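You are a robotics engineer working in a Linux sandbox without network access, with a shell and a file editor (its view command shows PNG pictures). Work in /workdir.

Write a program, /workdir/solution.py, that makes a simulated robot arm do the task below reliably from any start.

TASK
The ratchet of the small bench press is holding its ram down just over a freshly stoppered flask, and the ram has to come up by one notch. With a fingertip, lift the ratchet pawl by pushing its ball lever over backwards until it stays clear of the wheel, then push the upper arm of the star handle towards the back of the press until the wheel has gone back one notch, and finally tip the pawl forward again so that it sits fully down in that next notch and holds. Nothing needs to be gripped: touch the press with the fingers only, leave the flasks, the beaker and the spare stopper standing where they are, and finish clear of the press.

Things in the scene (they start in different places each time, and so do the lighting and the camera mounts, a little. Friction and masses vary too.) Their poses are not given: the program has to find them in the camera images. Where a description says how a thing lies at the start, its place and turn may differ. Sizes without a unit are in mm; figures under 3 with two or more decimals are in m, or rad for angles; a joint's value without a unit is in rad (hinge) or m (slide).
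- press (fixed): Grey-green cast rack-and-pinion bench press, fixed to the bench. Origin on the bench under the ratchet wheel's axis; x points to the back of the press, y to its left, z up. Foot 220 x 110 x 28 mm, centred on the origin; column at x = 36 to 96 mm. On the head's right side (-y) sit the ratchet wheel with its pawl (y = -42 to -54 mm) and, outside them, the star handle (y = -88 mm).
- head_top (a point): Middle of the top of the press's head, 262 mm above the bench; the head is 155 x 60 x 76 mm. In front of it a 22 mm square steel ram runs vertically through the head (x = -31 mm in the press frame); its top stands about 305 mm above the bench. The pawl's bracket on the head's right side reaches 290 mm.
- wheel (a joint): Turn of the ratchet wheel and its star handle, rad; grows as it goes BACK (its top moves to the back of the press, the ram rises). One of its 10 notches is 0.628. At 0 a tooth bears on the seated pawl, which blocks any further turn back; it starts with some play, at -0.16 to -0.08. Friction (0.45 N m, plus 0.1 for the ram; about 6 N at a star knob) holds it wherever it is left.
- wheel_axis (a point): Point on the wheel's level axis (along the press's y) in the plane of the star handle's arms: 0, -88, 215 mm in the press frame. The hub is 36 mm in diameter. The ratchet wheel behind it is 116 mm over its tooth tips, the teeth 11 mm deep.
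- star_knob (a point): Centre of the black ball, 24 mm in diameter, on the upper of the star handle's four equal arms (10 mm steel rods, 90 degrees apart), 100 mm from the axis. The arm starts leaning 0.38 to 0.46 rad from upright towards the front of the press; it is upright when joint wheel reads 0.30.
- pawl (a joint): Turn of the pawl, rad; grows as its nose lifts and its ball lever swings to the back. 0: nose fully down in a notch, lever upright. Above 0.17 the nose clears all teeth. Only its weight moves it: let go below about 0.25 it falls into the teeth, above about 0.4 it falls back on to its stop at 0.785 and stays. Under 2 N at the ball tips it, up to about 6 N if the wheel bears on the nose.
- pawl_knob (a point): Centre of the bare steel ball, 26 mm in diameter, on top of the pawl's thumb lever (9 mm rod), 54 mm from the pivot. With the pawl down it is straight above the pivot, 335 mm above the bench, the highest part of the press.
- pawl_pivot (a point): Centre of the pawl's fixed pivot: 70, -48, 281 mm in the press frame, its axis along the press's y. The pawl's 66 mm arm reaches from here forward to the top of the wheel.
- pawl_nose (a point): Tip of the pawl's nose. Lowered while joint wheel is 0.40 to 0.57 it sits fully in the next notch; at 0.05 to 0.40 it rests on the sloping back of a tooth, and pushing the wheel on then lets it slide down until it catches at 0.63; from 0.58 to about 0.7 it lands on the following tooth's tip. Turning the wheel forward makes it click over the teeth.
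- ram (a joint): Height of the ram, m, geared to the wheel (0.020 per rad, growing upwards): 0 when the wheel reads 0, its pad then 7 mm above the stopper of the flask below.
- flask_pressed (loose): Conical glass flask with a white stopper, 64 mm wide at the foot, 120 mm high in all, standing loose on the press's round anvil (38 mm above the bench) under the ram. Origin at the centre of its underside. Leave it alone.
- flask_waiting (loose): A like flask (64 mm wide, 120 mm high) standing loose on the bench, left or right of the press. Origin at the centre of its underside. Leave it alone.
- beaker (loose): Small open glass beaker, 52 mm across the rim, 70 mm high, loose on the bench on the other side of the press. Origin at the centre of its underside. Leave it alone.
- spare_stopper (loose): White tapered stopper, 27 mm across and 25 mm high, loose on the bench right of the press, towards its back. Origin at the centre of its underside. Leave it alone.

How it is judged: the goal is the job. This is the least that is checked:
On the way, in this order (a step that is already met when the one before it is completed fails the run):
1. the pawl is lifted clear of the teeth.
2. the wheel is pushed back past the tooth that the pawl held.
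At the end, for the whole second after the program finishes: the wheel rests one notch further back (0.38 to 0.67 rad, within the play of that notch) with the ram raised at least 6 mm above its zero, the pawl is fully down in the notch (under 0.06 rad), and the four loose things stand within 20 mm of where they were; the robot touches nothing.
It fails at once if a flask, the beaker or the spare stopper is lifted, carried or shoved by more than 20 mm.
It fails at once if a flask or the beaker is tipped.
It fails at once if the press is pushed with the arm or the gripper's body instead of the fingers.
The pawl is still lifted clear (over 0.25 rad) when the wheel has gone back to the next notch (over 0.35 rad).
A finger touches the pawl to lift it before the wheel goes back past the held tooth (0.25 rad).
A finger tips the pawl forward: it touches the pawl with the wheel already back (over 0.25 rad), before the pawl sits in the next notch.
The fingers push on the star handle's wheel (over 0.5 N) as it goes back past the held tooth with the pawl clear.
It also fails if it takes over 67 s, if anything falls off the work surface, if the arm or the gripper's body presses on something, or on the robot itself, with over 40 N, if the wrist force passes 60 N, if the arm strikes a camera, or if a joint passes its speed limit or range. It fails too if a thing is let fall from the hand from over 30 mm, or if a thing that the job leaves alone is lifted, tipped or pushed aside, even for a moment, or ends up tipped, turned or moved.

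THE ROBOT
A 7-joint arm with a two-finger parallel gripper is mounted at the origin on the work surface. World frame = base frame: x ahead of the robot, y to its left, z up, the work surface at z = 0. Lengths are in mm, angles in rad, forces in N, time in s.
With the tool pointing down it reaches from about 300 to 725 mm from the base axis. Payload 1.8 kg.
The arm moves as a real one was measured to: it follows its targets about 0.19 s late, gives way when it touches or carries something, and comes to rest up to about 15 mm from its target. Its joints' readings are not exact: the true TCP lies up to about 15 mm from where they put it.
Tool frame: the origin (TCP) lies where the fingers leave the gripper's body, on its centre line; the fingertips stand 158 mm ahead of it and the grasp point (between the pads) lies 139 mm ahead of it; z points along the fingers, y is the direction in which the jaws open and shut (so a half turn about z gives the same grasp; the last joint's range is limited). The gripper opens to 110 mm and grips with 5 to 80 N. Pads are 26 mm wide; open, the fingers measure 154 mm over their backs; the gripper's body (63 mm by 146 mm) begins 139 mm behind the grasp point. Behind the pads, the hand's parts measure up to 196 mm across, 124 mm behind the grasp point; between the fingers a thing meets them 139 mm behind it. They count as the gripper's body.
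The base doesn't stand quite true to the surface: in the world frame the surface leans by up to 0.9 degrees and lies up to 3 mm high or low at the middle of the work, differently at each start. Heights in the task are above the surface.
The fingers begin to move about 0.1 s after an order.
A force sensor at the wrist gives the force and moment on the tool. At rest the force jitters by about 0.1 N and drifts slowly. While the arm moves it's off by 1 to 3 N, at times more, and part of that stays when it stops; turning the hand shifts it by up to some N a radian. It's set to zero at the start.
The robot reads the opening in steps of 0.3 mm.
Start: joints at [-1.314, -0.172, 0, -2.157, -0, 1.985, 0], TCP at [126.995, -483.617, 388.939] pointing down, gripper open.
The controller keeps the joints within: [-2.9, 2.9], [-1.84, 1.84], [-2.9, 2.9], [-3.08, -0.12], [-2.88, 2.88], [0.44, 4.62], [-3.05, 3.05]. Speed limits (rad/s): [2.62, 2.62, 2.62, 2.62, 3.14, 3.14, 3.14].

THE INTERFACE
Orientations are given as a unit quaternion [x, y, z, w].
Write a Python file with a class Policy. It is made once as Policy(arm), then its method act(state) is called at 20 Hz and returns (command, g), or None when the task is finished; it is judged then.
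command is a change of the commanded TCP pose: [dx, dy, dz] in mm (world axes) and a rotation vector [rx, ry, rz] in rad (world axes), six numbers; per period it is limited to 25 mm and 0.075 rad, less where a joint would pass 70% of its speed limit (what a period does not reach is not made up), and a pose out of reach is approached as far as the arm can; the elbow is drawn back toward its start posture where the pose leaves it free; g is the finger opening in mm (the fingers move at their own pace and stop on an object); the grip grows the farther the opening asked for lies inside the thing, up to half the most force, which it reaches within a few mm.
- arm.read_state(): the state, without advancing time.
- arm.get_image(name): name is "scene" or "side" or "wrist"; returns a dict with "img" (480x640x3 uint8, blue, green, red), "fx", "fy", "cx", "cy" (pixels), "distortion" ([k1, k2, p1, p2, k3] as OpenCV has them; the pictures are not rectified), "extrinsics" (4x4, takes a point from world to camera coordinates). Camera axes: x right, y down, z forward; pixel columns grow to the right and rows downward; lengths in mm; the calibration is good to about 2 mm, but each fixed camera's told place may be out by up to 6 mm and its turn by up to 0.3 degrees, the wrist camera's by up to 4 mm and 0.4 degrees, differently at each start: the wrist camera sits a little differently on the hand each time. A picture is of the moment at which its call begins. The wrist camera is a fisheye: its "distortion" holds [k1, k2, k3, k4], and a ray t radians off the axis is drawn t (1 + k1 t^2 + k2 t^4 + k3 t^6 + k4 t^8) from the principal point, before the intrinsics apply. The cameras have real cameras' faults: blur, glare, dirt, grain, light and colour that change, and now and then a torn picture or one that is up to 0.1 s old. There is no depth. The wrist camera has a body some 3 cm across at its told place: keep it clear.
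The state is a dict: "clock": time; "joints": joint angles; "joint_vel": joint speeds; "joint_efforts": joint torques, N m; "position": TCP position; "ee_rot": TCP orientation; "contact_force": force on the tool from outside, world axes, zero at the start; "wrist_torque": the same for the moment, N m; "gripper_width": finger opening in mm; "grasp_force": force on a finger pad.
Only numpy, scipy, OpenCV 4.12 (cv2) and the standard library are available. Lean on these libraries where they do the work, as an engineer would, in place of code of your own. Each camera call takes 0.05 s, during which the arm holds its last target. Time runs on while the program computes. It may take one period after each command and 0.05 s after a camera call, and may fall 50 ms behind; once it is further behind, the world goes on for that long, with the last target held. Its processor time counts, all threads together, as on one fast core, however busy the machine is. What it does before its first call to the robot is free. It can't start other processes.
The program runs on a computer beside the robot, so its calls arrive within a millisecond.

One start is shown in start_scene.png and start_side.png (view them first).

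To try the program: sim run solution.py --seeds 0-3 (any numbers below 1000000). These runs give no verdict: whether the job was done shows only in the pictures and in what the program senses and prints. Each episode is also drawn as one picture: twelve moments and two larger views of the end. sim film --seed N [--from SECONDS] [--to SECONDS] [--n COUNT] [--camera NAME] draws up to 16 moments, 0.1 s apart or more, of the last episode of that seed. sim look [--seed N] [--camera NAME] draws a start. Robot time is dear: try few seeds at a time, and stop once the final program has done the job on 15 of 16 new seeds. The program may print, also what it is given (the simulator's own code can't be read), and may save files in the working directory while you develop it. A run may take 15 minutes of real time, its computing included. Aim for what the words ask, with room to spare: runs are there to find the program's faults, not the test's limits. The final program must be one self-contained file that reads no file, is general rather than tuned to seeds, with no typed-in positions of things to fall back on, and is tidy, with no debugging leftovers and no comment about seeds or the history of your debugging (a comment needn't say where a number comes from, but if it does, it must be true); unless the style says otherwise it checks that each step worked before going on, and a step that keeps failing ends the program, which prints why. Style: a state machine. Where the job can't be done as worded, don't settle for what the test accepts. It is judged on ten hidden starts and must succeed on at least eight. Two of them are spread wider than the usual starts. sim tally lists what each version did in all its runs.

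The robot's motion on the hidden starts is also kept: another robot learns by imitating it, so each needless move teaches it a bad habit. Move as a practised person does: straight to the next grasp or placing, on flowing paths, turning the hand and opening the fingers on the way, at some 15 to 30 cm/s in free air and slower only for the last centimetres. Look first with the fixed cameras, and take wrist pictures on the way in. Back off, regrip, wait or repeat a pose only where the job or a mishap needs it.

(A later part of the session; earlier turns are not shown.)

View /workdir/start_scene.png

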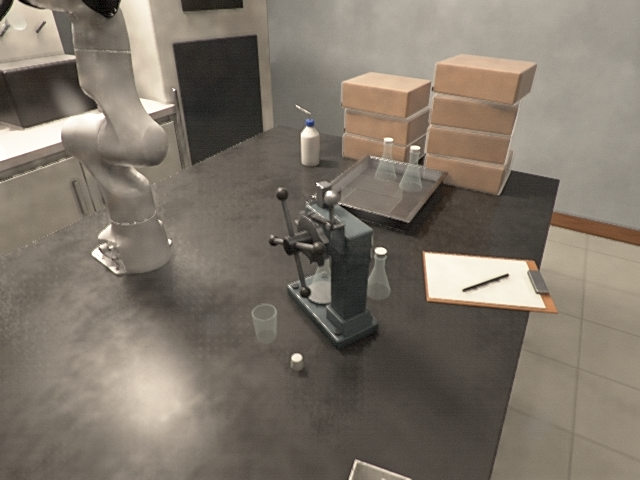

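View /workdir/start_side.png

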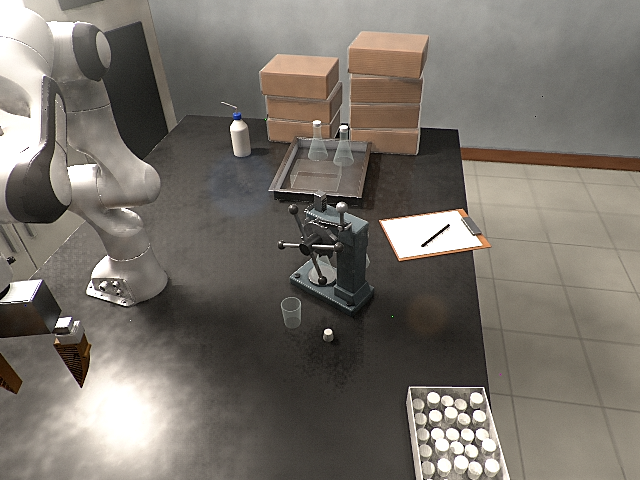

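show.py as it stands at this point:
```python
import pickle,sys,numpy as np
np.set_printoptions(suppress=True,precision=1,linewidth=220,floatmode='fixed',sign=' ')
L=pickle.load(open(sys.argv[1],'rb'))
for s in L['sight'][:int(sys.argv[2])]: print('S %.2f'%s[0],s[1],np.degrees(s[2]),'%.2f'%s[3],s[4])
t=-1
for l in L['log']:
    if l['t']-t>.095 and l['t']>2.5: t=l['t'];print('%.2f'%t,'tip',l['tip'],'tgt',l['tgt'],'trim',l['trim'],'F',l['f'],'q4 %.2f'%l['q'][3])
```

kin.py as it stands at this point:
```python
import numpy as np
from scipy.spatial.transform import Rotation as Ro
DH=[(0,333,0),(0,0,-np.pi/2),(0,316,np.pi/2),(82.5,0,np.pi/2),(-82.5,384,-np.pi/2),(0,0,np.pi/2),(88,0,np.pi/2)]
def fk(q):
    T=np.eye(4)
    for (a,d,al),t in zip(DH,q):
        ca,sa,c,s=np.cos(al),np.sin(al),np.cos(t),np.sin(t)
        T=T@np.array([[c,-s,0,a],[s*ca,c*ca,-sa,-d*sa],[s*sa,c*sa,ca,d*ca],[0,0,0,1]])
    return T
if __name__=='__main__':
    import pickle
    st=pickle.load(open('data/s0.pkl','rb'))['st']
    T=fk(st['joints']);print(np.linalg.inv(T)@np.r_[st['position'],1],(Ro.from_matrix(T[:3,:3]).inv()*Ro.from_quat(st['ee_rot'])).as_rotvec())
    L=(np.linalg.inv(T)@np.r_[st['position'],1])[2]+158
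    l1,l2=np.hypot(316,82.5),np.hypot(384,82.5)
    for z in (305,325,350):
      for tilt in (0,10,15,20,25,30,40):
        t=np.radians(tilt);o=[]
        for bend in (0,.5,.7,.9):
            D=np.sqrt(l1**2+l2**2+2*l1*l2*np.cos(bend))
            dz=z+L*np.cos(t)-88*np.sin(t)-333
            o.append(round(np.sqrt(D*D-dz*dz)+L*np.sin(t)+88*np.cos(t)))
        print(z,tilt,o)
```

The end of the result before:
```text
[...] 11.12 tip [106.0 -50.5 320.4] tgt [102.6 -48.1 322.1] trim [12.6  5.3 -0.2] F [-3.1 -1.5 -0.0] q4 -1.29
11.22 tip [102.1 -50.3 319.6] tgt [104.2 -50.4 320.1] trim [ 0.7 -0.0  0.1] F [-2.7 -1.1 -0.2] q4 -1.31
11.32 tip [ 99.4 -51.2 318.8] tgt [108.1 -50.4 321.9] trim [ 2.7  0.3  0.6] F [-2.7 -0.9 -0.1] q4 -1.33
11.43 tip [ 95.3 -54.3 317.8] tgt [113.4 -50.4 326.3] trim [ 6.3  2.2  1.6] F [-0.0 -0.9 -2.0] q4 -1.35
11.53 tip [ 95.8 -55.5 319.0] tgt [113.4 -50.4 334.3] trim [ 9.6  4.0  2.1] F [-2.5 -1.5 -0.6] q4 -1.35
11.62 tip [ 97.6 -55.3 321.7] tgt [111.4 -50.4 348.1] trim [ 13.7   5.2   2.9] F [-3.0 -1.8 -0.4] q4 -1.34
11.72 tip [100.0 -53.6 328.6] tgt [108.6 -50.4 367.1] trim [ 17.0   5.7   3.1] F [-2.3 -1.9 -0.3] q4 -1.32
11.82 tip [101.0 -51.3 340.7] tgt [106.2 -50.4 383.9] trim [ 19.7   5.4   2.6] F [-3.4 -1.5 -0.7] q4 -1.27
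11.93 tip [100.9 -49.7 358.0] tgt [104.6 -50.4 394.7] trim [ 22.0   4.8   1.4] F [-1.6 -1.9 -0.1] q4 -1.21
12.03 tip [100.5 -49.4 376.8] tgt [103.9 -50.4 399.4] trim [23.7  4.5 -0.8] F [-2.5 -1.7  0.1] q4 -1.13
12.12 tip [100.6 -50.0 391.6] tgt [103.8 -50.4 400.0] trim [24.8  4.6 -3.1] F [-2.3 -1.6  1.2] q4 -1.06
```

```bash
cd /workdir; python3 show.py data/run_605* 0 | awk '$1>7 && $1<17'; cat > t6.py <<'E'
import pickle,sys,numpy as np
from kin import *
np.set_printoptions(suppress=True,precision=2,linewidth=220,floatmode='fixed',sign=' ')
L=pickle.load(open(sys.argv[1],'rb'))
for l in L['log'][::2]:
    if 8.5<l['t']<12.5:
        T=fk(l['q']);print('%.2f'%l['t'],l['wcmd']-l['wtip'],np.degrees(T[:2,2]),l['q'])
E
python3 t6.py data/run_543*
```

```text
7.08 tip [-78.2 -87.3 286.2] tgt [-55.4 -88.0 290.0] trim [-22.8  -4.0   0.4] F [-0.9 -0.5 -0.4] q4 -1.87
7.17 tip [-71.1 -86.8 288.3] tgt [-49.8 -88.0 292.3] trim [-21.3  -4.5  -0.3] F [-1.4 -0.4 -0.7] q4 -1.85
7.28 tip [-67.4 -86.3 289.2] tgt [-44.2 -88.0 294.3] trim [-19.1  -5.1  -0.4] F [-7.7 -0.6  1.3] q4 -1.82
7.38 tip [-66.2 -86.5 290.1] tgt [-38.4 -88.0 295.9] trim [-14.2  -5.4   0.2] F [-8.3  0.2  1.2] q4 -1.80
7.47 tip [-61.6 -86.3 292.3] tgt [-32.5 -88.0 297.2] trim [-10.0  -6.0   0.3] F [-8.1  0.1  1.7] q4 -1.77
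7.58 tip [-54.1 -86.3 295.8] tgt [-26.6 -88.0 298.2] trim [-7.2 -6.5 -0.4] F [-8.0 -0.2  1.8] q4 -1.74
7.67 tip [-44.4 -86.2 299.0] tgt [-20.7 -88.0 298.9] trim [-6.0 -7.0 -1.7] F [-7.8 -0.7  3.1] q4 -1.69
7.78 tip [-34.2 -86.0 301.2] tgt [-14.7 -88.0 299.1] trim [-6.1 -7.6 -3.0] F [-7.5 -1.0  3.4] q4 -1.65
7.88 tip [-24.7 -85.9 302.1] tgt [ -9.0 -88.0 299.1] trim [-7.0 -8.2 -4.1] F [-6.7 -0.3  4.7] q4 -1.61
7.97 tip [-16.3 -85.8 301.7] tgt [ -5.9 -88.0 299.0] trim [-8.3 -8.9 -4.7] F [-6.7  0.8  3.6] q4 -1.58
8.07 tip [ -9.5 -85.7 300.2] tgt [ -4.6 -88.0 298.9] trim [-9.6 -9.6 -4.7] F [-5.5  0.6  3.7] q4 -1.55
8.18 tip [ -4.8 -85.7 298.4] tgt [ -4.8 -85.7 298.4] trim [ 0.0  0.0  0.0] F [-5.4  0.8  2.9] q4 -1.53
8.38 tip [ -0.1 -83.9 298.0] tgt [ -7.5 -85.7 299.6] trim [-3.8 -1.5  0.5] F [-8.8 -2.3 -2.5] q4 -1.53
8.47 tip [  3.5 -83.0 297.8] tgt [-13.8 -85.7 303.5] trim [-6.4 -2.2  0.8] F [-5.4 -2.3  1.5] q4 -1.50
8.57 tip [  4.3 -83.7 297.5] tgt [-15.8 -85.7 310.9] trim [-9.5 -2.7  1.3] F [-5.4 -0.7 -0.4] q4 -1.49
8.68 tip [  4.1 -83.9 298.0] tgt [-15.8 -85.7 324.1] trim [-14.4  -3.4   2.4] F [-2.9 -0.2 -2.1] q4 -1.49
8.78 tip [  4.0 -84.1 302.1] tgt [-14.7 -85.4 339.6] trim [-20.1  -3.9   3.1] F [-1.3  0.3 -2.1] q4 -1.49
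8.88 tip [  4.4 -84.7 312.8] tgt [ -9.4 -84.3 349.5] trim [-25.9  -4.1   2.5] F [-0.6 -0.6 -1.9] q4 -1.49
8.97 tip [  4.4 -85.8 329.1] tgt [  0.3 -82.2 355.0] trim [-31.4  -3.6   0.4] F [ 1.4 -0.6 -0.7] q4 -1.49
9.07 tip [  3.5 -86.4 345.8] tgt [ 16.1 -78.8 356.2] trim [-33.4  -2.8  -3.2] F [-0.3  0.5  0.6] q4 -1.49
9.18 tip [  1.7 -85.1 357.5] tgt [ 35.6 -74.5 356.2] trim [-33.6  -2.4  -6.8] F [-1.3 -0.7  1.5] q4 -1.49
9.28 tip [  4.4 -81.4 362.2] tgt [ 55.1 -70.3 356.2] trim [-31.9  -2.6  -9.3] F [-2.3 -0.9  0.7] q4 -1.50
9.38 tip [ 13.9 -76.3 360.4] tgt [ 74.7 -66.0 356.2] trim [-28.9  -3.4  -9.5] F [-2.8 -0.2  0.7] q4 -1.50
9.47 tip [ 27.2 -70.5 354.6] tgt [ 94.2 -61.8 356.2] trim [-25.1  -4.9  -7.1] F [-2.0 -0.8 -0.2] q4 -1.49
9.57 tip [ 44.1 -65.0 349.3] tgt [113.8 -57.5 356.2] trim [-21.6  -6.6  -3.9] F [-1.0 -0.6  0.1] q4 -1.47
9.68 tip [ 63.1 -60.7 346.9] tgt [132.0 -53.6 356.2] trim [-18.4  -8.0  -1.2] F [-1.5 -0.9 -0.5] q4 -1.42
9.78 tip [ 83.9 -57.9 347.7] tgt [144.3 -50.8 353.2] trim [-16.0  -8.6   0.4] F [-0.4  0.2  0.0] q4 -1.35
9.88 tip [ 99.9 -55.9 349.3] tgt [151.1 -49.2 346.3] trim [-11.0  -8.4   1.7] F [-0.2 -0.4 -0.4] q4 -1.27
9.97 tip [112.2 -54.6 350.7] tgt [153.5 -48.4 334.3] trim [-4.7 -7.7  2.1] F [-0.6 -0.4 -0.7] q4 -1.18
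10.07 tip [123.6 -53.1 349.8] tgt [152.6 -48.4 322.8] trim [ 0.1 -7.0  1.5] F [-0.3  0.8  0.6] q4 -1.10
10.18 tip [135.1 -51.3 343.3] tgt [151.5 -48.4 312.0] trim [ 2.1 -6.7  1.3] F [-1.0 -0.1  0.9] q4 -1.03
10.28 tip [142.1 -49.6 330.4] tgt [148.9 -48.4 305.2] trim [ 3.5 -6.8  3.2] F [ 0.5 -0.5  0.3] q4 -0.98
10.38 tip [145.9 -48.5 316.3] tgt [144.1 -48.4 302.9] trim [ 4.3 -7.1  5.7] F [-0.8  0.8 -1.3] q4 -0.97
10.47 tip [149.3 -48.4 307.3] tgt [138.0 -48.4 303.1] trim [ 3.6 -7.0  7.3] F [-0.4 -0.2 -1.6] q4 -0.97
10.57 tip [150.7 -49.2 303.8] tgt [133.4 -48.4 306.8] trim [ 1.4 -6.6  7.6] F [-0.3  0.1 -1.0] q4 -0.98
10.68 tip [150.0 -50.1 304.0] tgt [129.1 -48.4 311.0] trim [-1.9 -5.9  7.1] F [-0.3 -0.2 -1.3] q4 -1.00
10.78 tip [146.2 -50.5 307.5] tgt [124.5 -48.3 314.8] trim [-4.8 -5.2  6.0] F [-0.5 -0.0 -1.6] q4 -1.03
10.88 tip [140.3 -50.6 313.1] tgt [119.6 -48.3 318.2] trim [-6.7 -4.5  4.1] F [-0.2 -0.1 -0.4] q4 -1.06
10.97 tip [133.2 -50.5 318.6] tgt [114.4 -48.3 321.3] trim [-7.6 -3.9  1.8] F [-0.0 -0.1 -0.1] q4 -1.10
11.07 tip [127.2 -50.5 323.3] tgt [109.1 -48.3 323.8] trim [-8.4 -3.3 -0.6] F [ 0.7  0.2  0.2] q4 -1.14
11.18 tip [121.6 -50.5 326.3] tgt [106.2 -48.3 325.0] trim [-9.5 -2.6 -2.8] F [ 0.1  0.2  0.2] q4 -1.18
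11.28 tip [114.3 -50.5 326.2] tgt [104.3 -48.2 325.8] trim [-9.3 -2.0 -3.4] F [-0.7  0.1 -0.4] q4 -1.22
11.38 tip [107.6 -50.4 324.5] tgt [104.1 -48.2 325.9] trim [-8.2 -1.4 -2.7] F [-0.5  0.4 -0.0] q4 -1.25
11.47 tip [102.8 -50.2 322.9] tgt [105.3 -50.3 323.8] trim [ 0.8 -0.0  0.3] F [-1.3  0.0 -0.7] q4 -1.28
11.57 tip [102.6 -50.1 323.2] tgt [109.2 -50.3 325.6] trim [ 1.8 -0.2  0.4] F [-0.5 -0.0  0.0] q4 -1.28
11.68 tip [102.7 -50.1 323.2] tgt [114.5 -50.3 329.9] trim [ 2.4 -0.2  0.6] F [-0.6 -0.2 -0.5] q4 -1.28
11.78 tip [104.9 -50.3 324.5] tgt [114.5 -50.3 338.0] trim [ 3.3 -0.2  0.7] F [-1.3 -0.3 -0.9] q4 -1.28
11.88 tip [109.4 -50.5 328.0] tgt [112.4 -50.3 351.7] trim [ 3.5 -0.1  0.4] F [-0.1  0.2 -0.7] q4 -1.25
11.97 tip [112.1 -50.8 333.6] tgt [109.5 -50.3 370.5] trim [ 3.6  0.1  0.5] F [-0.2  0.2 -1.7] q4 -1.22
12.07 tip [112.0 -50.9 343.6] tgt [107.0 -50.3 386.3] trim [ 3.8  0.3  0.8] F [ 0.1 -0.6 -2.0] q4 -1.17
12.18 tip [109.6 -51.0 359.6] tgt [105.5 -50.3 396.1] trim [ 4.4  0.5  0.4] F [-0.4 -0.3 -0.2] q4 -1.12
12.28 tip [106.5 -50.9 378.4] tgt [105.0 -50.3 399.7] trim [ 5.3  0.6 -1.5] F [-1.2 -0.0  1.2] q4 -1.05
12.53 tip [105.1 -50.6 402.2] tgt [102.1 -50.3 398.9] trim [ 5.5  0.8 -6.3] F [-1.1 -0.2  0.7] q4 -1.00
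12.62 tip [106.8 -50.4 399.9] tgt [ 93.8 -50.0 395.5] trim [ 4.4  0.7 -4.4] F [-0.1 -0.5  0.0] q4 -0.94
12.72 tip [104.4 -50.0 395.0] tgt [ 79.9 -49.5 389.9] trim [ 4.8  0.5 -1.6] F [-0.1  0.8 -0.5] q4 -0.92
12.82 tip [101.3 -49.9 391.8] tgt [ 61.8 -48.9 382.5] trim [ 3.8  0.4  0.2] F [-0.1 -0.2 -0.7] q4 -0.89
12.93 tip [ 97.8 -49.9 390.7] tgt [ 47.6 -48.5 374.4] trim [-0.2  0.6  0.1] F [-0.0  0.1 -0.1] q4 -0.83
13.03 tip [ 96.8 -50.2 388.7] tgt [ 39.5 -48.2 363.4] trim [-10.0   1.1  -1.1] F [ 0.2 -0.2 -0.8] q4 -0.78
13.12 tip [ 96.1 -50.1 386.9] tgt [ 36.5 -48.1 349.1] trim [-23.8   1.5  -4.1] F [ 0.0 -0.4  0.6] q4 -0.78
13.22 tip [ 94.0 -49.6 384.2] tgt [ 37.3 -48.0 337.3] trim [-30.2   1.4  -7.0] F [-0.9 -0.2  0.1] q4 -0.79
13.32 tip [ 92.3 -49.1 380.5] tgt [ 38.2 -48.0 326.4] trim [-32.0   1.2  -9.7] F [-0.8 -0.1  0.8] q4 -0.83
13.43 tip [ 90.3 -48.7 374.6] tgt [ 39.3 -48.0 317.4] trim [-32.3   0.9 -11.9] F [-1.1 -0.4  1.2] q4 -0.90
13.53 tip [ 88.1 -48.7 365.1] tgt [ 42.3 -48.0 314.3] trim [-32.1   0.8 -13.3] F [-0.6 -0.5 -0.8] q4 -1.01
13.62 tip [ 86.2 -48.9 352.8] tgt [ 48.8 -48.0 313.8] trim [-31.9   0.8 -14.1] F [-0.5 -1.0 -1.1] q4 -1.08
13.72 tip [ 85.8 -49.2 342.6] tgt [ 54.8 -48.0 313.9] trim [-31.9   0.9 -14.3] F [-0.3 -0.1  5.9] q4 -1.12
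13.82 tip [ 90.2 -49.9 343.9] tgt [ 60.8 -48.0 313.9] trim [-31.4   1.0 -15.5] F [ 0.1 -0.1  3.9] q4 -1.12
13.93 tip [ 90.2 -49.6 343.7] tgt [ 66.8 -48.0 313.1] trim [-30.6   1.0 -16.9] F [-0.2  0.2  3.3] q4 -1.12
14.03 tip [ 92.1 -49.7 343.6] tgt [ 72.0 -48.0 311.8] trim [-29.8   1.1 -18.3] F [-1.3  0.5  3.5] q4 -1.11
14.12 tip [ 97.0 -49.8 342.3] tgt [ 74.2 -48.0 311.1] trim [-29.2   1.1 -19.2] F [-1.2  0.6  3.2] q4 -1.09
14.38 tip [112.1 -49.7 336.9] tgt [ 97.5 -49.7 342.3] trim [-23.8   0.6  -8.4] F [ 0.4  0.5  1.3] q4 -1.06
14.47 tip [115.4 -49.8 334.9] tgt [ 91.2 -49.7 346.1] trim [-29.1   0.9 -11.9] F [ 0.4  0.1 -0.2] q4 -0.98
14.57 tip [116.8 -50.1 335.8] tgt [ 89.2 -49.7 353.6] trim [-31.7   1.1 -11.2] F [-0.3 -0.2  0.0] q4 -0.94
14.68 tip [117.7 -50.8 337.0] tgt [ 87.9 -49.7 362.6] trim [-33.4   1.3  -8.0] F [-0.7 -0.5 -0.9] q4 -0.91
14.78 tip [116.6 -50.9 340.2] tgt [ 82.2 -49.4 366.7] trim [-34.3   1.4  -4.9] F [-0.1 -0.0 -1.2] q4 -0.91
14.88 tip [113.5 -50.8 347.7] tgt [ 70.5 -48.9 367.0] trim [-34.7   1.4  -3.1] F [-0.4 -0.4 -0.5] q4 -0.89
14.97 tip [110.4 -50.7 357.6] tgt [ 58.7 -48.4 365.0] trim [-34.8   1.4  -2.7] F [-1.1  0.1 -0.7] q4 -0.88
15.07 tip [106.6 -50.5 366.7] tgt [ 52.6 -48.2 358.9] trim [-34.8   1.4  -3.6] F [ 0.0 -0.9  0.9] q4 -0.88
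15.18 tip [ 97.6 -49.7 371.2] tgt [ 51.0 -48.1 347.7] trim [-34.7   1.3  -4.6] F [-0.5  0.3  1.7] q4 -0.91
15.28 tip [ 90.2 -49.0 370.8] tgt [ 52.0 -48.1 336.7] trim [-34.5   1.1  -5.6] F [-1.7 -0.3  1.0] q4 -0.96
15.38 tip [ 85.7 -48.5 364.1] tgt [ 52.9 -48.1 325.8] trim [-34.4   1.0  -6.1] F [-0.6  0.6  1.0] q4 -1.03
15.47 tip [ 83.4 -48.5 352.1] tgt [ 54.0 -48.1 316.2] trim [-34.5   0.9  -5.7] F [-1.0  0.5  0.2] q4 -1.10
15.57 tip [ 82.9 -48.7 337.5] tgt [ 56.5 -48.1 312.7] trim [-34.7   0.9  -4.6] F [-0.7 -0.2 -0.9] q4 -1.18
15.68 tip [ 83.0 -49.1 323.5] tgt [ 62.9 -48.1 311.8] trim [-34.8   1.0  -3.0] F [ 0.1  0.4 -0.5] q4 -1.22
15.78 tip [ 80.2 -49.2 314.8] tgt [ 68.9 -48.1 311.5] trim [-34.9   1.1  -1.8] F [-0.9  0.0 -1.6] q4 -1.24
15.88 tip [ 80.5 -49.3 313.3] tgt [ 74.6 -48.0 309.7] trim [-34.9   1.3  -1.7] F [-1.6 -0.3 -0.2] q4 -1.25
15.97 tip [ 80.7 -49.3 313.5] tgt [ 77.6 -48.0 308.5] trim [-34.9   1.4  -2.3] F [-2.3 -0.2 -0.8] q4 -1.25
16.07 tip [ 81.4 -49.3 313.1] tgt [ 81.4 -49.3 313.1] trim [ 0.0  0.0  0.0] F [-6.4  0.2  1.2] q4 -1.24
16.27 tip [ 81.7 -49.3 313.4] tgt [ 78.6 -49.3 314.3] trim [-5.3  0.3 -1.2] F [-8.6  0.2  1.0] q4 -1.24
16.38 tip [ 81.7 -49.3 313.4] tgt [ 72.3 -49.3 318.2] trim [-8.7  0.6 -1.9] F [-9.7  0.1  0.9] q4 -1.19
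16.48 tip [ 81.8 -49.3 313.6] tgt [ 70.4 -49.3 325.6] trim [-9.9  0.6 -1.8] F [-10.2   0.4   1.0] q4 -1.16
16.57 tip [ 81.4 -49.3 314.1] tgt [ 70.4 -49.3 338.5] trim [-11.9   0.6  -0.8] F [-7.6  0.3 -2.8] q4 -1.14
16.68 tip [ 81.4 -49.3 316.8] tgt [ 70.4 -52.2 349.2] trim [-15.2   0.6   0.7] F [-5.9 -0.0 -3.4] q4 -1.13
16.77 tip [ 84.5 -49.9 326.7] tgt [ 70.5 -59.5 354.8] trim [-20.4   1.0   0.6] F [-0.2  0.0 -2.0] q4 -1.11
16.88 tip [ 89.5 -51.6 342.8] tgt [ 70.6 -72.1 356.0] trim [-27.3   1.5  -2.5] F [ 0.3  1.6 -0.8] q4 -1.06
16.98 tip [ 89.8 -55.5 355.8] tgt [ 70.4 -82.0 352.4] trim [-31.6   1.7  -5.8] F [-0.4  1.3  1.5] q4 -1.00
8.62 [-5.81  7.02 37.88] [ 0.83 -0.04] [-0.41 -0.00  0.10 -1.75  0.00  1.76 -0.32]
8.82 [ 26.46   9.28  19.16] [ 1.56 -0.45] [-0.40 -0.03  0.09 -1.73  0.00  1.73 -0.32]
9.03 [56.54  9.98 -3.01] [ 2.88 -0.83] [-0.39 -0.03  0.09 -1.68  0.00  1.70 -0.31]
9.22 [64.35  4.27 -3.65] [ 3.98 -0.67] [-0.36  0.03  0.10 -1.59  0.00  1.69 -0.28]
9.43 [ 62.27   1.75   7.75] [ 4.24 -0.24] [-0.34  0.16  0.11 -1.45 -0.00  1.68 -0.24]
9.62 [ 56.80   3.78   0.09] [ 3.99 -0.15] [-0.31  0.28  0.11 -1.28 -0.02  1.63 -0.22]
9.82 [ 42.54   3.72 -25.10] [ 3.84 -0.15] [-0.29  0.40  0.11 -1.11 -0.03  1.57 -0.20]
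10.03 [ 27.74  -0.30 -20.85] [ 3.55  0.05] [-0.27  0.48  0.11 -1.02 -0.04  1.56 -0.19]
10.12 [19.62 -1.10 -9.46] [ 2.81  0.33] [-0.27  0.51  0.11 -1.02 -0.04  1.58 -0.18]
10.22 [ 8.63 -0.39 -0.06] [ 2.76  0.38] [-0.27  0.52  0.11 -1.03 -0.04  1.59 -0.18]
10.32 [ 0.55  0.48  8.10] [ 2.78  0.34] [-0.27  0.52  0.11 -1.05 -0.04  1.61 -0.18]
10.43 [-5.20  1.84 14.47] [ 2.83  0.20] [-0.27  0.50  0.11 -1.07 -0.04  1.62 -0.18]
10.53 [-7.46  3.29 16.20] [ 2.80  0.00] [-0.27  0.48  0.11 -1.10 -0.04  1.63 -0.18]
10.62 [-6.92  4.52 13.27] [ 2.79 -0.23] [-0.27  0.46  0.10 -1.13 -0.04  1.63 -0.18]
10.72 [-5.58  5.50  7.91] [ 2.88 -0.49] [-0.27  0.43  0.10 -1.16 -0.04  1.64 -0.18]
10.82 [-5.15  6.28  2.73] [ 3.05 -0.73] [-0.27  0.40  0.10 -1.19 -0.04  1.64 -0.18]
10.93 [-1.88  6.80 -0.24] [ 3.01 -0.92] [-0.27  0.37  0.10 -1.23 -0.04  1.65 -0.18]
11.03 [ 3.29  7.26 -0.17] [ 2.84 -1.06] [-0.27  0.35  0.09 -1.26 -0.04  1.66 -0.18]
11.12 [ 9.25  7.70  1.44] [ 2.64 -1.16] [-0.27  0.33  0.09 -1.29 -0.04  1.66 -0.18]
11.22 [ 2.74 -0.14  0.69] [ 2.49 -1.22] [-0.27  0.31  0.09 -1.31 -0.04  1.67 -0.18]
11.32 [ 11.40   0.98   3.84] [ 2.47 -1.30] [-0.27  0.30  0.09 -1.33 -0.04  1.68 -0.18]
11.43 [ 24.37   5.98  10.22] [ 2.41 -1.38] [-0.27  0.29  0.08 -1.35 -0.04  1.68 -0.18]
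11.53 [ 27.18   8.97  17.58] [ 2.65 -1.36] [-0.27  0.29  0.08 -1.35 -0.04  1.69 -0.18]
11.62 [ 27.36  10.08  29.46] [ 2.96 -1.42] [-0.27  0.29  0.08 -1.34 -0.04  1.69 -0.18]
11.72 [ 25.35   8.95  41.80] [ 3.28 -1.47] [-0.26  0.29  0.07 -1.32 -0.04  1.67 -0.18]
11.82 [ 24.60   6.38  46.02] [ 3.34 -1.45] [-0.26  0.30  0.07 -1.27 -0.04  1.64 -0.18]
11.93 [ 25.38   4.19  38.34] [ 3.36 -1.42] [-0.25  0.32  0.07 -1.21 -0.04  1.59 -0.18]
12.03 [ 26.92   3.46  22.06] [ 3.50 -1.41] [-0.25  0.34  0.07 -1.13 -0.04  1.53 -0.18]
12.12 [ 27.93   4.10   5.46] [ 3.68 -1.41] [-0.24  0.36  0.07 -1.06 -0.04  1.48 -0.18]
```

```bash
cd /workdir; sed -i 's/8.5<l\[.t.\]<12.5/2<l["t"]<17/; s/\[::2\]/[::3]/; s/l\[.q.\])$/l["q"],l["tip"])/' t6.py; python3 t6.py data/run_605*
```

```text
2.12 [ 59.88  32.97  27.06] [ 0.12 -1.77] [-0.99 -0.28  0.22 -2.00  0.04  1.75 -0.09] [-218.40 -259.18  335.68]
2.27 [ 59.91  31.48  23.72] [ 0.49 -1.87] [-0.94 -0.24  0.25 -1.92  0.04  1.71 -0.12] [-186.74 -231.62  351.40]
2.48 [ 57.03  27.79  14.11] [ 0.99 -1.58] [-0.89 -0.19  0.27 -1.84  0.04  1.68 -0.14] [-143.74 -193.97  369.19]
2.77 [ 61.23  23.01   0.47] [ 1.68 -0.50] [-0.80 -0.07  0.32 -1.67  0.03  1.63 -0.17] [ -87.33 -138.34  381.76]
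3.08 [45.67 19.41 -1.11] [ 2.18 -0.87] [-0.71  0.07  0.37 -1.51 -0.03  1.62 -0.17] [-29.04 -94.71 377.29]
3.38 [ 18.83   1.14 -21.31] [ 2.32 -0.98] [-0.62  0.20  0.38 -1.37 -0.08  1.60 -0.11] [ 11.21 -60.72 366.75]
3.62 [ 15.93  -6.80 -17.47] [ 1.13 -0.17] [-0.58  0.27  0.38 -1.34 -0.10  1.61 -0.08] [ 19.46 -51.10 341.37]
3.77 [21.74 -4.43 -6.27] [ 0.58  0.08] [-0.57  0.30  0.37 -1.34 -0.10  1.62 -0.08] [ 24.09 -52.11 327.06]
3.92 [26.29 -3.55  4.43] [ 0.29  0.18] [-0.55  0.32  0.35 -1.32 -0.10  1.63 -0.07] [ 29.95 -51.86 317.41]
4.08 [22.71 -4.63  5.10] [ 0.82 -0.02] [-0.52  0.35  0.33 -1.28 -0.11  1.63 -0.07] [ 41.78 -49.83 316.46]
4.22 [16.96 -5.74  0.71] [ 1.40 -0.20] [-0.49  0.39  0.31 -1.23 -0.11  1.62 -0.07] [ 53.88 -48.17 318.21]
4.38 [10.87 -5.23 -0.49] [ 1.56 -0.20] [-0.46  0.42  0.29 -1.18 -0.11  1.61 -0.06] [ 62.64 -47.90 317.56]
4.53 [ 4.29 -2.45  2.54] [ 1.56 -0.27] [-0.44  0.45  0.27 -1.14 -0.11  1.60 -0.06] [ 69.09 -49.03 314.57]
4.88 [-10.22   2.96  10.22] [ 1.34 -0.69] [-0.42  0.46  0.24 -1.13 -0.11  1.60 -0.06] [ 70.29 -50.28 310.46]
5.17 [-13.47   5.94  39.61] [ 1.19 -0.93] [-0.41  0.45  0.23 -1.13 -0.11  1.59 -0.06] [ 65.21 -51.86 315.60]
5.47 [-36.29   1.93   9.22] [ 0.88 -1.32] [-0.40  0.44  0.22 -1.06 -0.11  1.51 -0.06] [ 51.63 -53.06 350.47]
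5.78 [-79.11  -3.63  -4.97] [ 0.45 -1.26] [-0.41  0.37  0.20 -1.13 -0.09  1.50 -0.07] [ 27.92 -58.12 360.24]
6.08 [-92.06   0.86 -19.03] [-0.37 -1.02] [-0.45  0.21  0.18 -1.36 -0.06  1.56 -0.10] [-15.89 -73.50 361.13]
6.38 [-46.12   1.52 -44.41] [-0.35 -1.19] [-0.48  0.01  0.16 -1.63 -0.02  1.64 -0.15] [-69.01 -83.66 348.36]
6.62 [-27.86  -2.42 -26.14] [-0.74 -1.30] [-0.48 -0.06  0.14 -1.82 -0.02  1.75 -0.17] [-83.65 -84.35 311.67]
6.78 [-17.49  -3.45  -8.47] [-0.86 -1.23] [-0.48 -0.06  0.14 -1.87 -0.02  1.80 -0.17] [-84.91 -85.55 293.28]
6.92 [-7.06 -3.64  0.83] [-0.77 -1.21] [-0.48 -0.06  0.14 -1.88 -0.02  1.82 -0.18] [-83.61 -87.06 286.39]
7.08 [-0.75 -4.62  4.27] [-0.44 -1.23] [-0.48 -0.05  0.14 -1.87 -0.02  1.82 -0.18] [-78.20 -87.27 286.22]
7.22 [-0.87 -6.24  3.67] [ 0.02 -1.21] [-0.47 -0.02  0.13 -1.83 -0.02  1.82 -0.18] [-67.90 -86.47 289.16]
7.38 [12.31 -8.92  6.23] [-0.78 -0.75] [-0.47 -0.00  0.13 -1.80 -0.02  1.79 -0.18] [-66.17 -86.50 290.13]
7.53 [ 18.76 -10.91   4.24] [-0.93 -0.48] [-0.46  0.03  0.12 -1.76 -0.02  1.77 -0.18] [-58.27 -86.33 293.93]
7.67 [ 16.18 -11.48  -1.61] [-0.68 -0.30] [-0.45  0.07  0.12 -1.69 -0.02  1.75 -0.18] [-44.40 -86.19 299.05]
7.83 [  9.58 -11.63  -6.00] [-0.37 -0.13] [-0.44  0.11  0.11 -1.63 -0.02  1.74 -0.18] [-29.32 -85.97 301.78]
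7.97 [  0.44 -11.43  -7.28] [-0.14  0.02] [-0.43  0.15  0.11 -1.58 -0.02  1.73 -0.18] [-16.32 -85.75 301.67]
8.12 [ -9.78 -10.94  -4.80] [-0.07  0.15] [-0.42  0.18  0.10 -1.54 -0.02  1.72 -0.18] [ -6.87 -85.65 299.30]
8.47 [-24.31  -1.08   6.35] [-0.48  0.07] [-0.41  0.22  0.10 -1.50 -0.02  1.71 -0.17] [  3.53 -83.02 297.75]
8.78 [-39.24   1.21  40.47] [-0.38 -0.22] [-0.40  0.22  0.10 -1.49 -0.03  1.70 -0.16] [  4.02 -84.07 302.14]
9.07 [-19.81   8.07   7.19] [ 2.87 -1.65] [-0.40  0.16  0.09 -1.49 -0.03  1.70 -0.16] [  3.54 -86.41 345.79]
9.38 [ 32.47   1.91 -13.84] [ 5.79 -2.75] [-0.39  0.12  0.09 -1.50 -0.03  1.73 -0.16] [ 13.87 -76.34 360.39]
9.68 [49.75 -8.40  7.85] [ 8.11 -2.63] [-0.36  0.21  0.09 -1.42 -0.03  1.78 -0.13] [ 63.11 -60.65 346.91]
9.97 [ 35.88  -6.96 -14.44] [10.12 -2.29] [-0.33  0.38  0.09 -1.18 -0.03  1.74 -0.11] [112.19 -54.64 350.71]
10.28 [  9.33  -7.32 -22.07] [10.15 -2.05] [-0.31  0.53  0.09 -0.98 -0.04  1.69 -0.10] [142.08 -49.56 330.43]
10.43 [-3.76 -6.72 -1.74] [ 9.25 -1.66] [-0.31  0.58  0.09 -0.97 -0.04  1.71 -0.10] [147.85 -48.31 311.08]
10.57 [-16.43  -3.26  10.68] [ 9.32 -1.72] [-0.31  0.58  0.09 -0.98 -0.04  1.73 -0.10] [150.67 -49.22 303.78]
10.72 [-25.21   0.32  14.30] [ 9.52 -1.96] [-0.31  0.56  0.09 -1.01 -0.04  1.74 -0.10] [148.41 -50.34 305.39]
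10.88 [-27.37   1.94   9.44] [ 9.60 -2.24] [-0.31  0.52  0.08 -1.06 -0.04  1.75 -0.10] [140.31 -50.62 313.06]
11.03 [-25.83   2.39   2.35] [ 9.65 -2.54] [-0.31  0.47  0.08 -1.12 -0.04  1.76 -0.10] [129.78 -50.46 320.98]
11.18 [-24.68   3.29  -4.00] [ 9.96 -2.88] [-0.31  0.42  0.08 -1.18 -0.04  1.78 -0.10] [121.62 -50.55 326.34]
11.32 [-15.27   2.78  -2.69] [ 9.55 -3.01] [-0.31  0.39  0.08 -1.24 -0.04  1.80 -0.10] [110.80 -50.47 325.47]
11.47 [ 3.31 -0.66  1.14] [ 9.15 -3.08] [-0.30  0.36  0.07 -1.28 -0.04  1.81 -0.10] [102.80 -50.22 322.92]
11.62 [11.80 -2.17  4.73] [ 9.27 -3.20] [-0.30  0.36  0.07 -1.28 -0.04  1.81 -0.10] [102.64 -50.09 323.12]
11.78 [12.79 -2.05 14.04] [ 9.47 -3.31] [-0.30  0.36  0.07 -1.28 -0.04  1.81 -0.10] [104.86 -50.28 324.51]
11.93 [  3.63   0.06  30.75] [ 9.88 -3.42] [-0.29  0.38  0.06 -1.23 -0.04  1.80 -0.10] [111.13 -50.66 330.41]
12.07 [-0.77  1.35 43.47] [ 9.80 -3.43] [-0.29  0.40  0.06 -1.17 -0.04  1.75 -0.10] [112.01 -50.90 343.58]
12.22 [  2.25   1.10  29.32] [ 9.74 -3.45] [-0.28  0.41  0.06 -1.08 -0.04  1.68 -0.10] [108.02 -50.95 368.97]
12.53 [ 2.56  0.67 -9.61] [10.00 -3.52] [-0.28  0.43  0.05 -1.00 -0.04  1.61 -0.10] [105.14 -50.58 402.18]
12.82 [-35.17   6.54  -8.90] [ 8.31 -3.05] [-0.27  0.49  0.05 -0.89 -0.04  1.53 -0.10] [101.27 -49.85 391.77]
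13.12 [-82.13  15.43 -41.57] [ 5.97 -2.38] [-0.27  0.55  0.05 -0.78 -0.04  1.44 -0.10] [ 96.07 -50.11 386.90]
13.43 [-82.45  13.28 -68.85] [ 5.64 -2.48] [-0.27  0.50  0.05 -0.90 -0.04  1.50 -0.10] [ 90.30 -48.70 374.64]
13.57 [-72.74  11.88 -58.90] [ 5.46 -2.68] [-0.27  0.44  0.04 -1.04 -0.04  1.58 -0.10] [ 87.15 -48.78 359.18]
13.72 [-62.04  10.93 -42.75] [ 5.09 -2.68] [-0.27  0.42  0.04 -1.12 -0.04  1.63 -0.10] [ 85.75 -49.24 342.62]
13.88 [-56.60  10.58 -46.25] [ 5.85 -2.78] [-0.27  0.42  0.04 -1.12 -0.04  1.64 -0.10] [ 90.19 -49.58 343.86]
14.03 [-49.16   9.60 -49.89] [ 5.95 -2.77] [-0.27  0.42  0.04 -1.11 -0.04  1.64 -0.10] [ 92.06 -49.68 343.58]
14.18 [-36.05   6.97 -32.36] [ 6.31 -2.72] [-0.27  0.45  0.04 -1.08 -0.04  1.64 -0.10] [100.23 -49.73 341.04]
14.57 [-58.40  10.18   6.85] [ 5.99 -2.45] [-0.27  0.54  0.04 -0.94 -0.04  1.60 -0.10] [116.80 -50.07 335.79]
14.88 [-76.28  14.79  16.55] [ 5.90 -2.45] [-0.27  0.56  0.04 -0.89 -0.04  1.56 -0.10] [113.55 -50.79 347.72]
15.18 [-80.13  14.65 -27.75] [ 6.53 -2.71] [-0.27  0.51  0.04 -0.91 -0.04  1.54 -0.10] [ 97.62 -49.69 371.20]
15.47 [-63.29  10.40 -41.31] [ 5.94 -2.78] [-0.27  0.40  0.03 -1.10 -0.04  1.61 -0.10] [ 83.41 -48.48 352.10]
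15.62 [-57.31  10.18 -22.04] [ 5.40 -2.72] [-0.27  0.38  0.03 -1.20 -0.04  1.69 -0.10] [ 82.99 -48.92 330.23]
15.78 [-45.40   9.03  -4.98] [ 4.64 -2.57] [-0.27  0.38  0.03 -1.24 -0.04  1.71 -0.10] [ 80.21 -49.21 314.83]
15.93 [-37.97   8.19  -6.46] [ 4.66 -2.57] [-0.27  0.38  0.03 -1.25 -0.04  1.72 -0.10] [ 80.58 -49.26 313.47]
16.07 [-13.22   2.94  -2.59] [ 4.65 -2.55] [-0.27  0.38  0.03 -1.24 -0.04  1.71 -0.10] [ 81.36 -49.27 313.10]
16.48 [-21.00   3.86  10.32] [ 3.15 -2.12] [-0.27  0.43  0.03 -1.16 -0.04  1.65 -0.10] [ 81.84 -49.28 313.57]
16.77 [-35.19  -3.23  28.96] [ 2.69 -1.98] [-0.26  0.45  0.03 -1.11 -0.03  1.61 -0.10] [ 84.54 -49.88 326.72]
```

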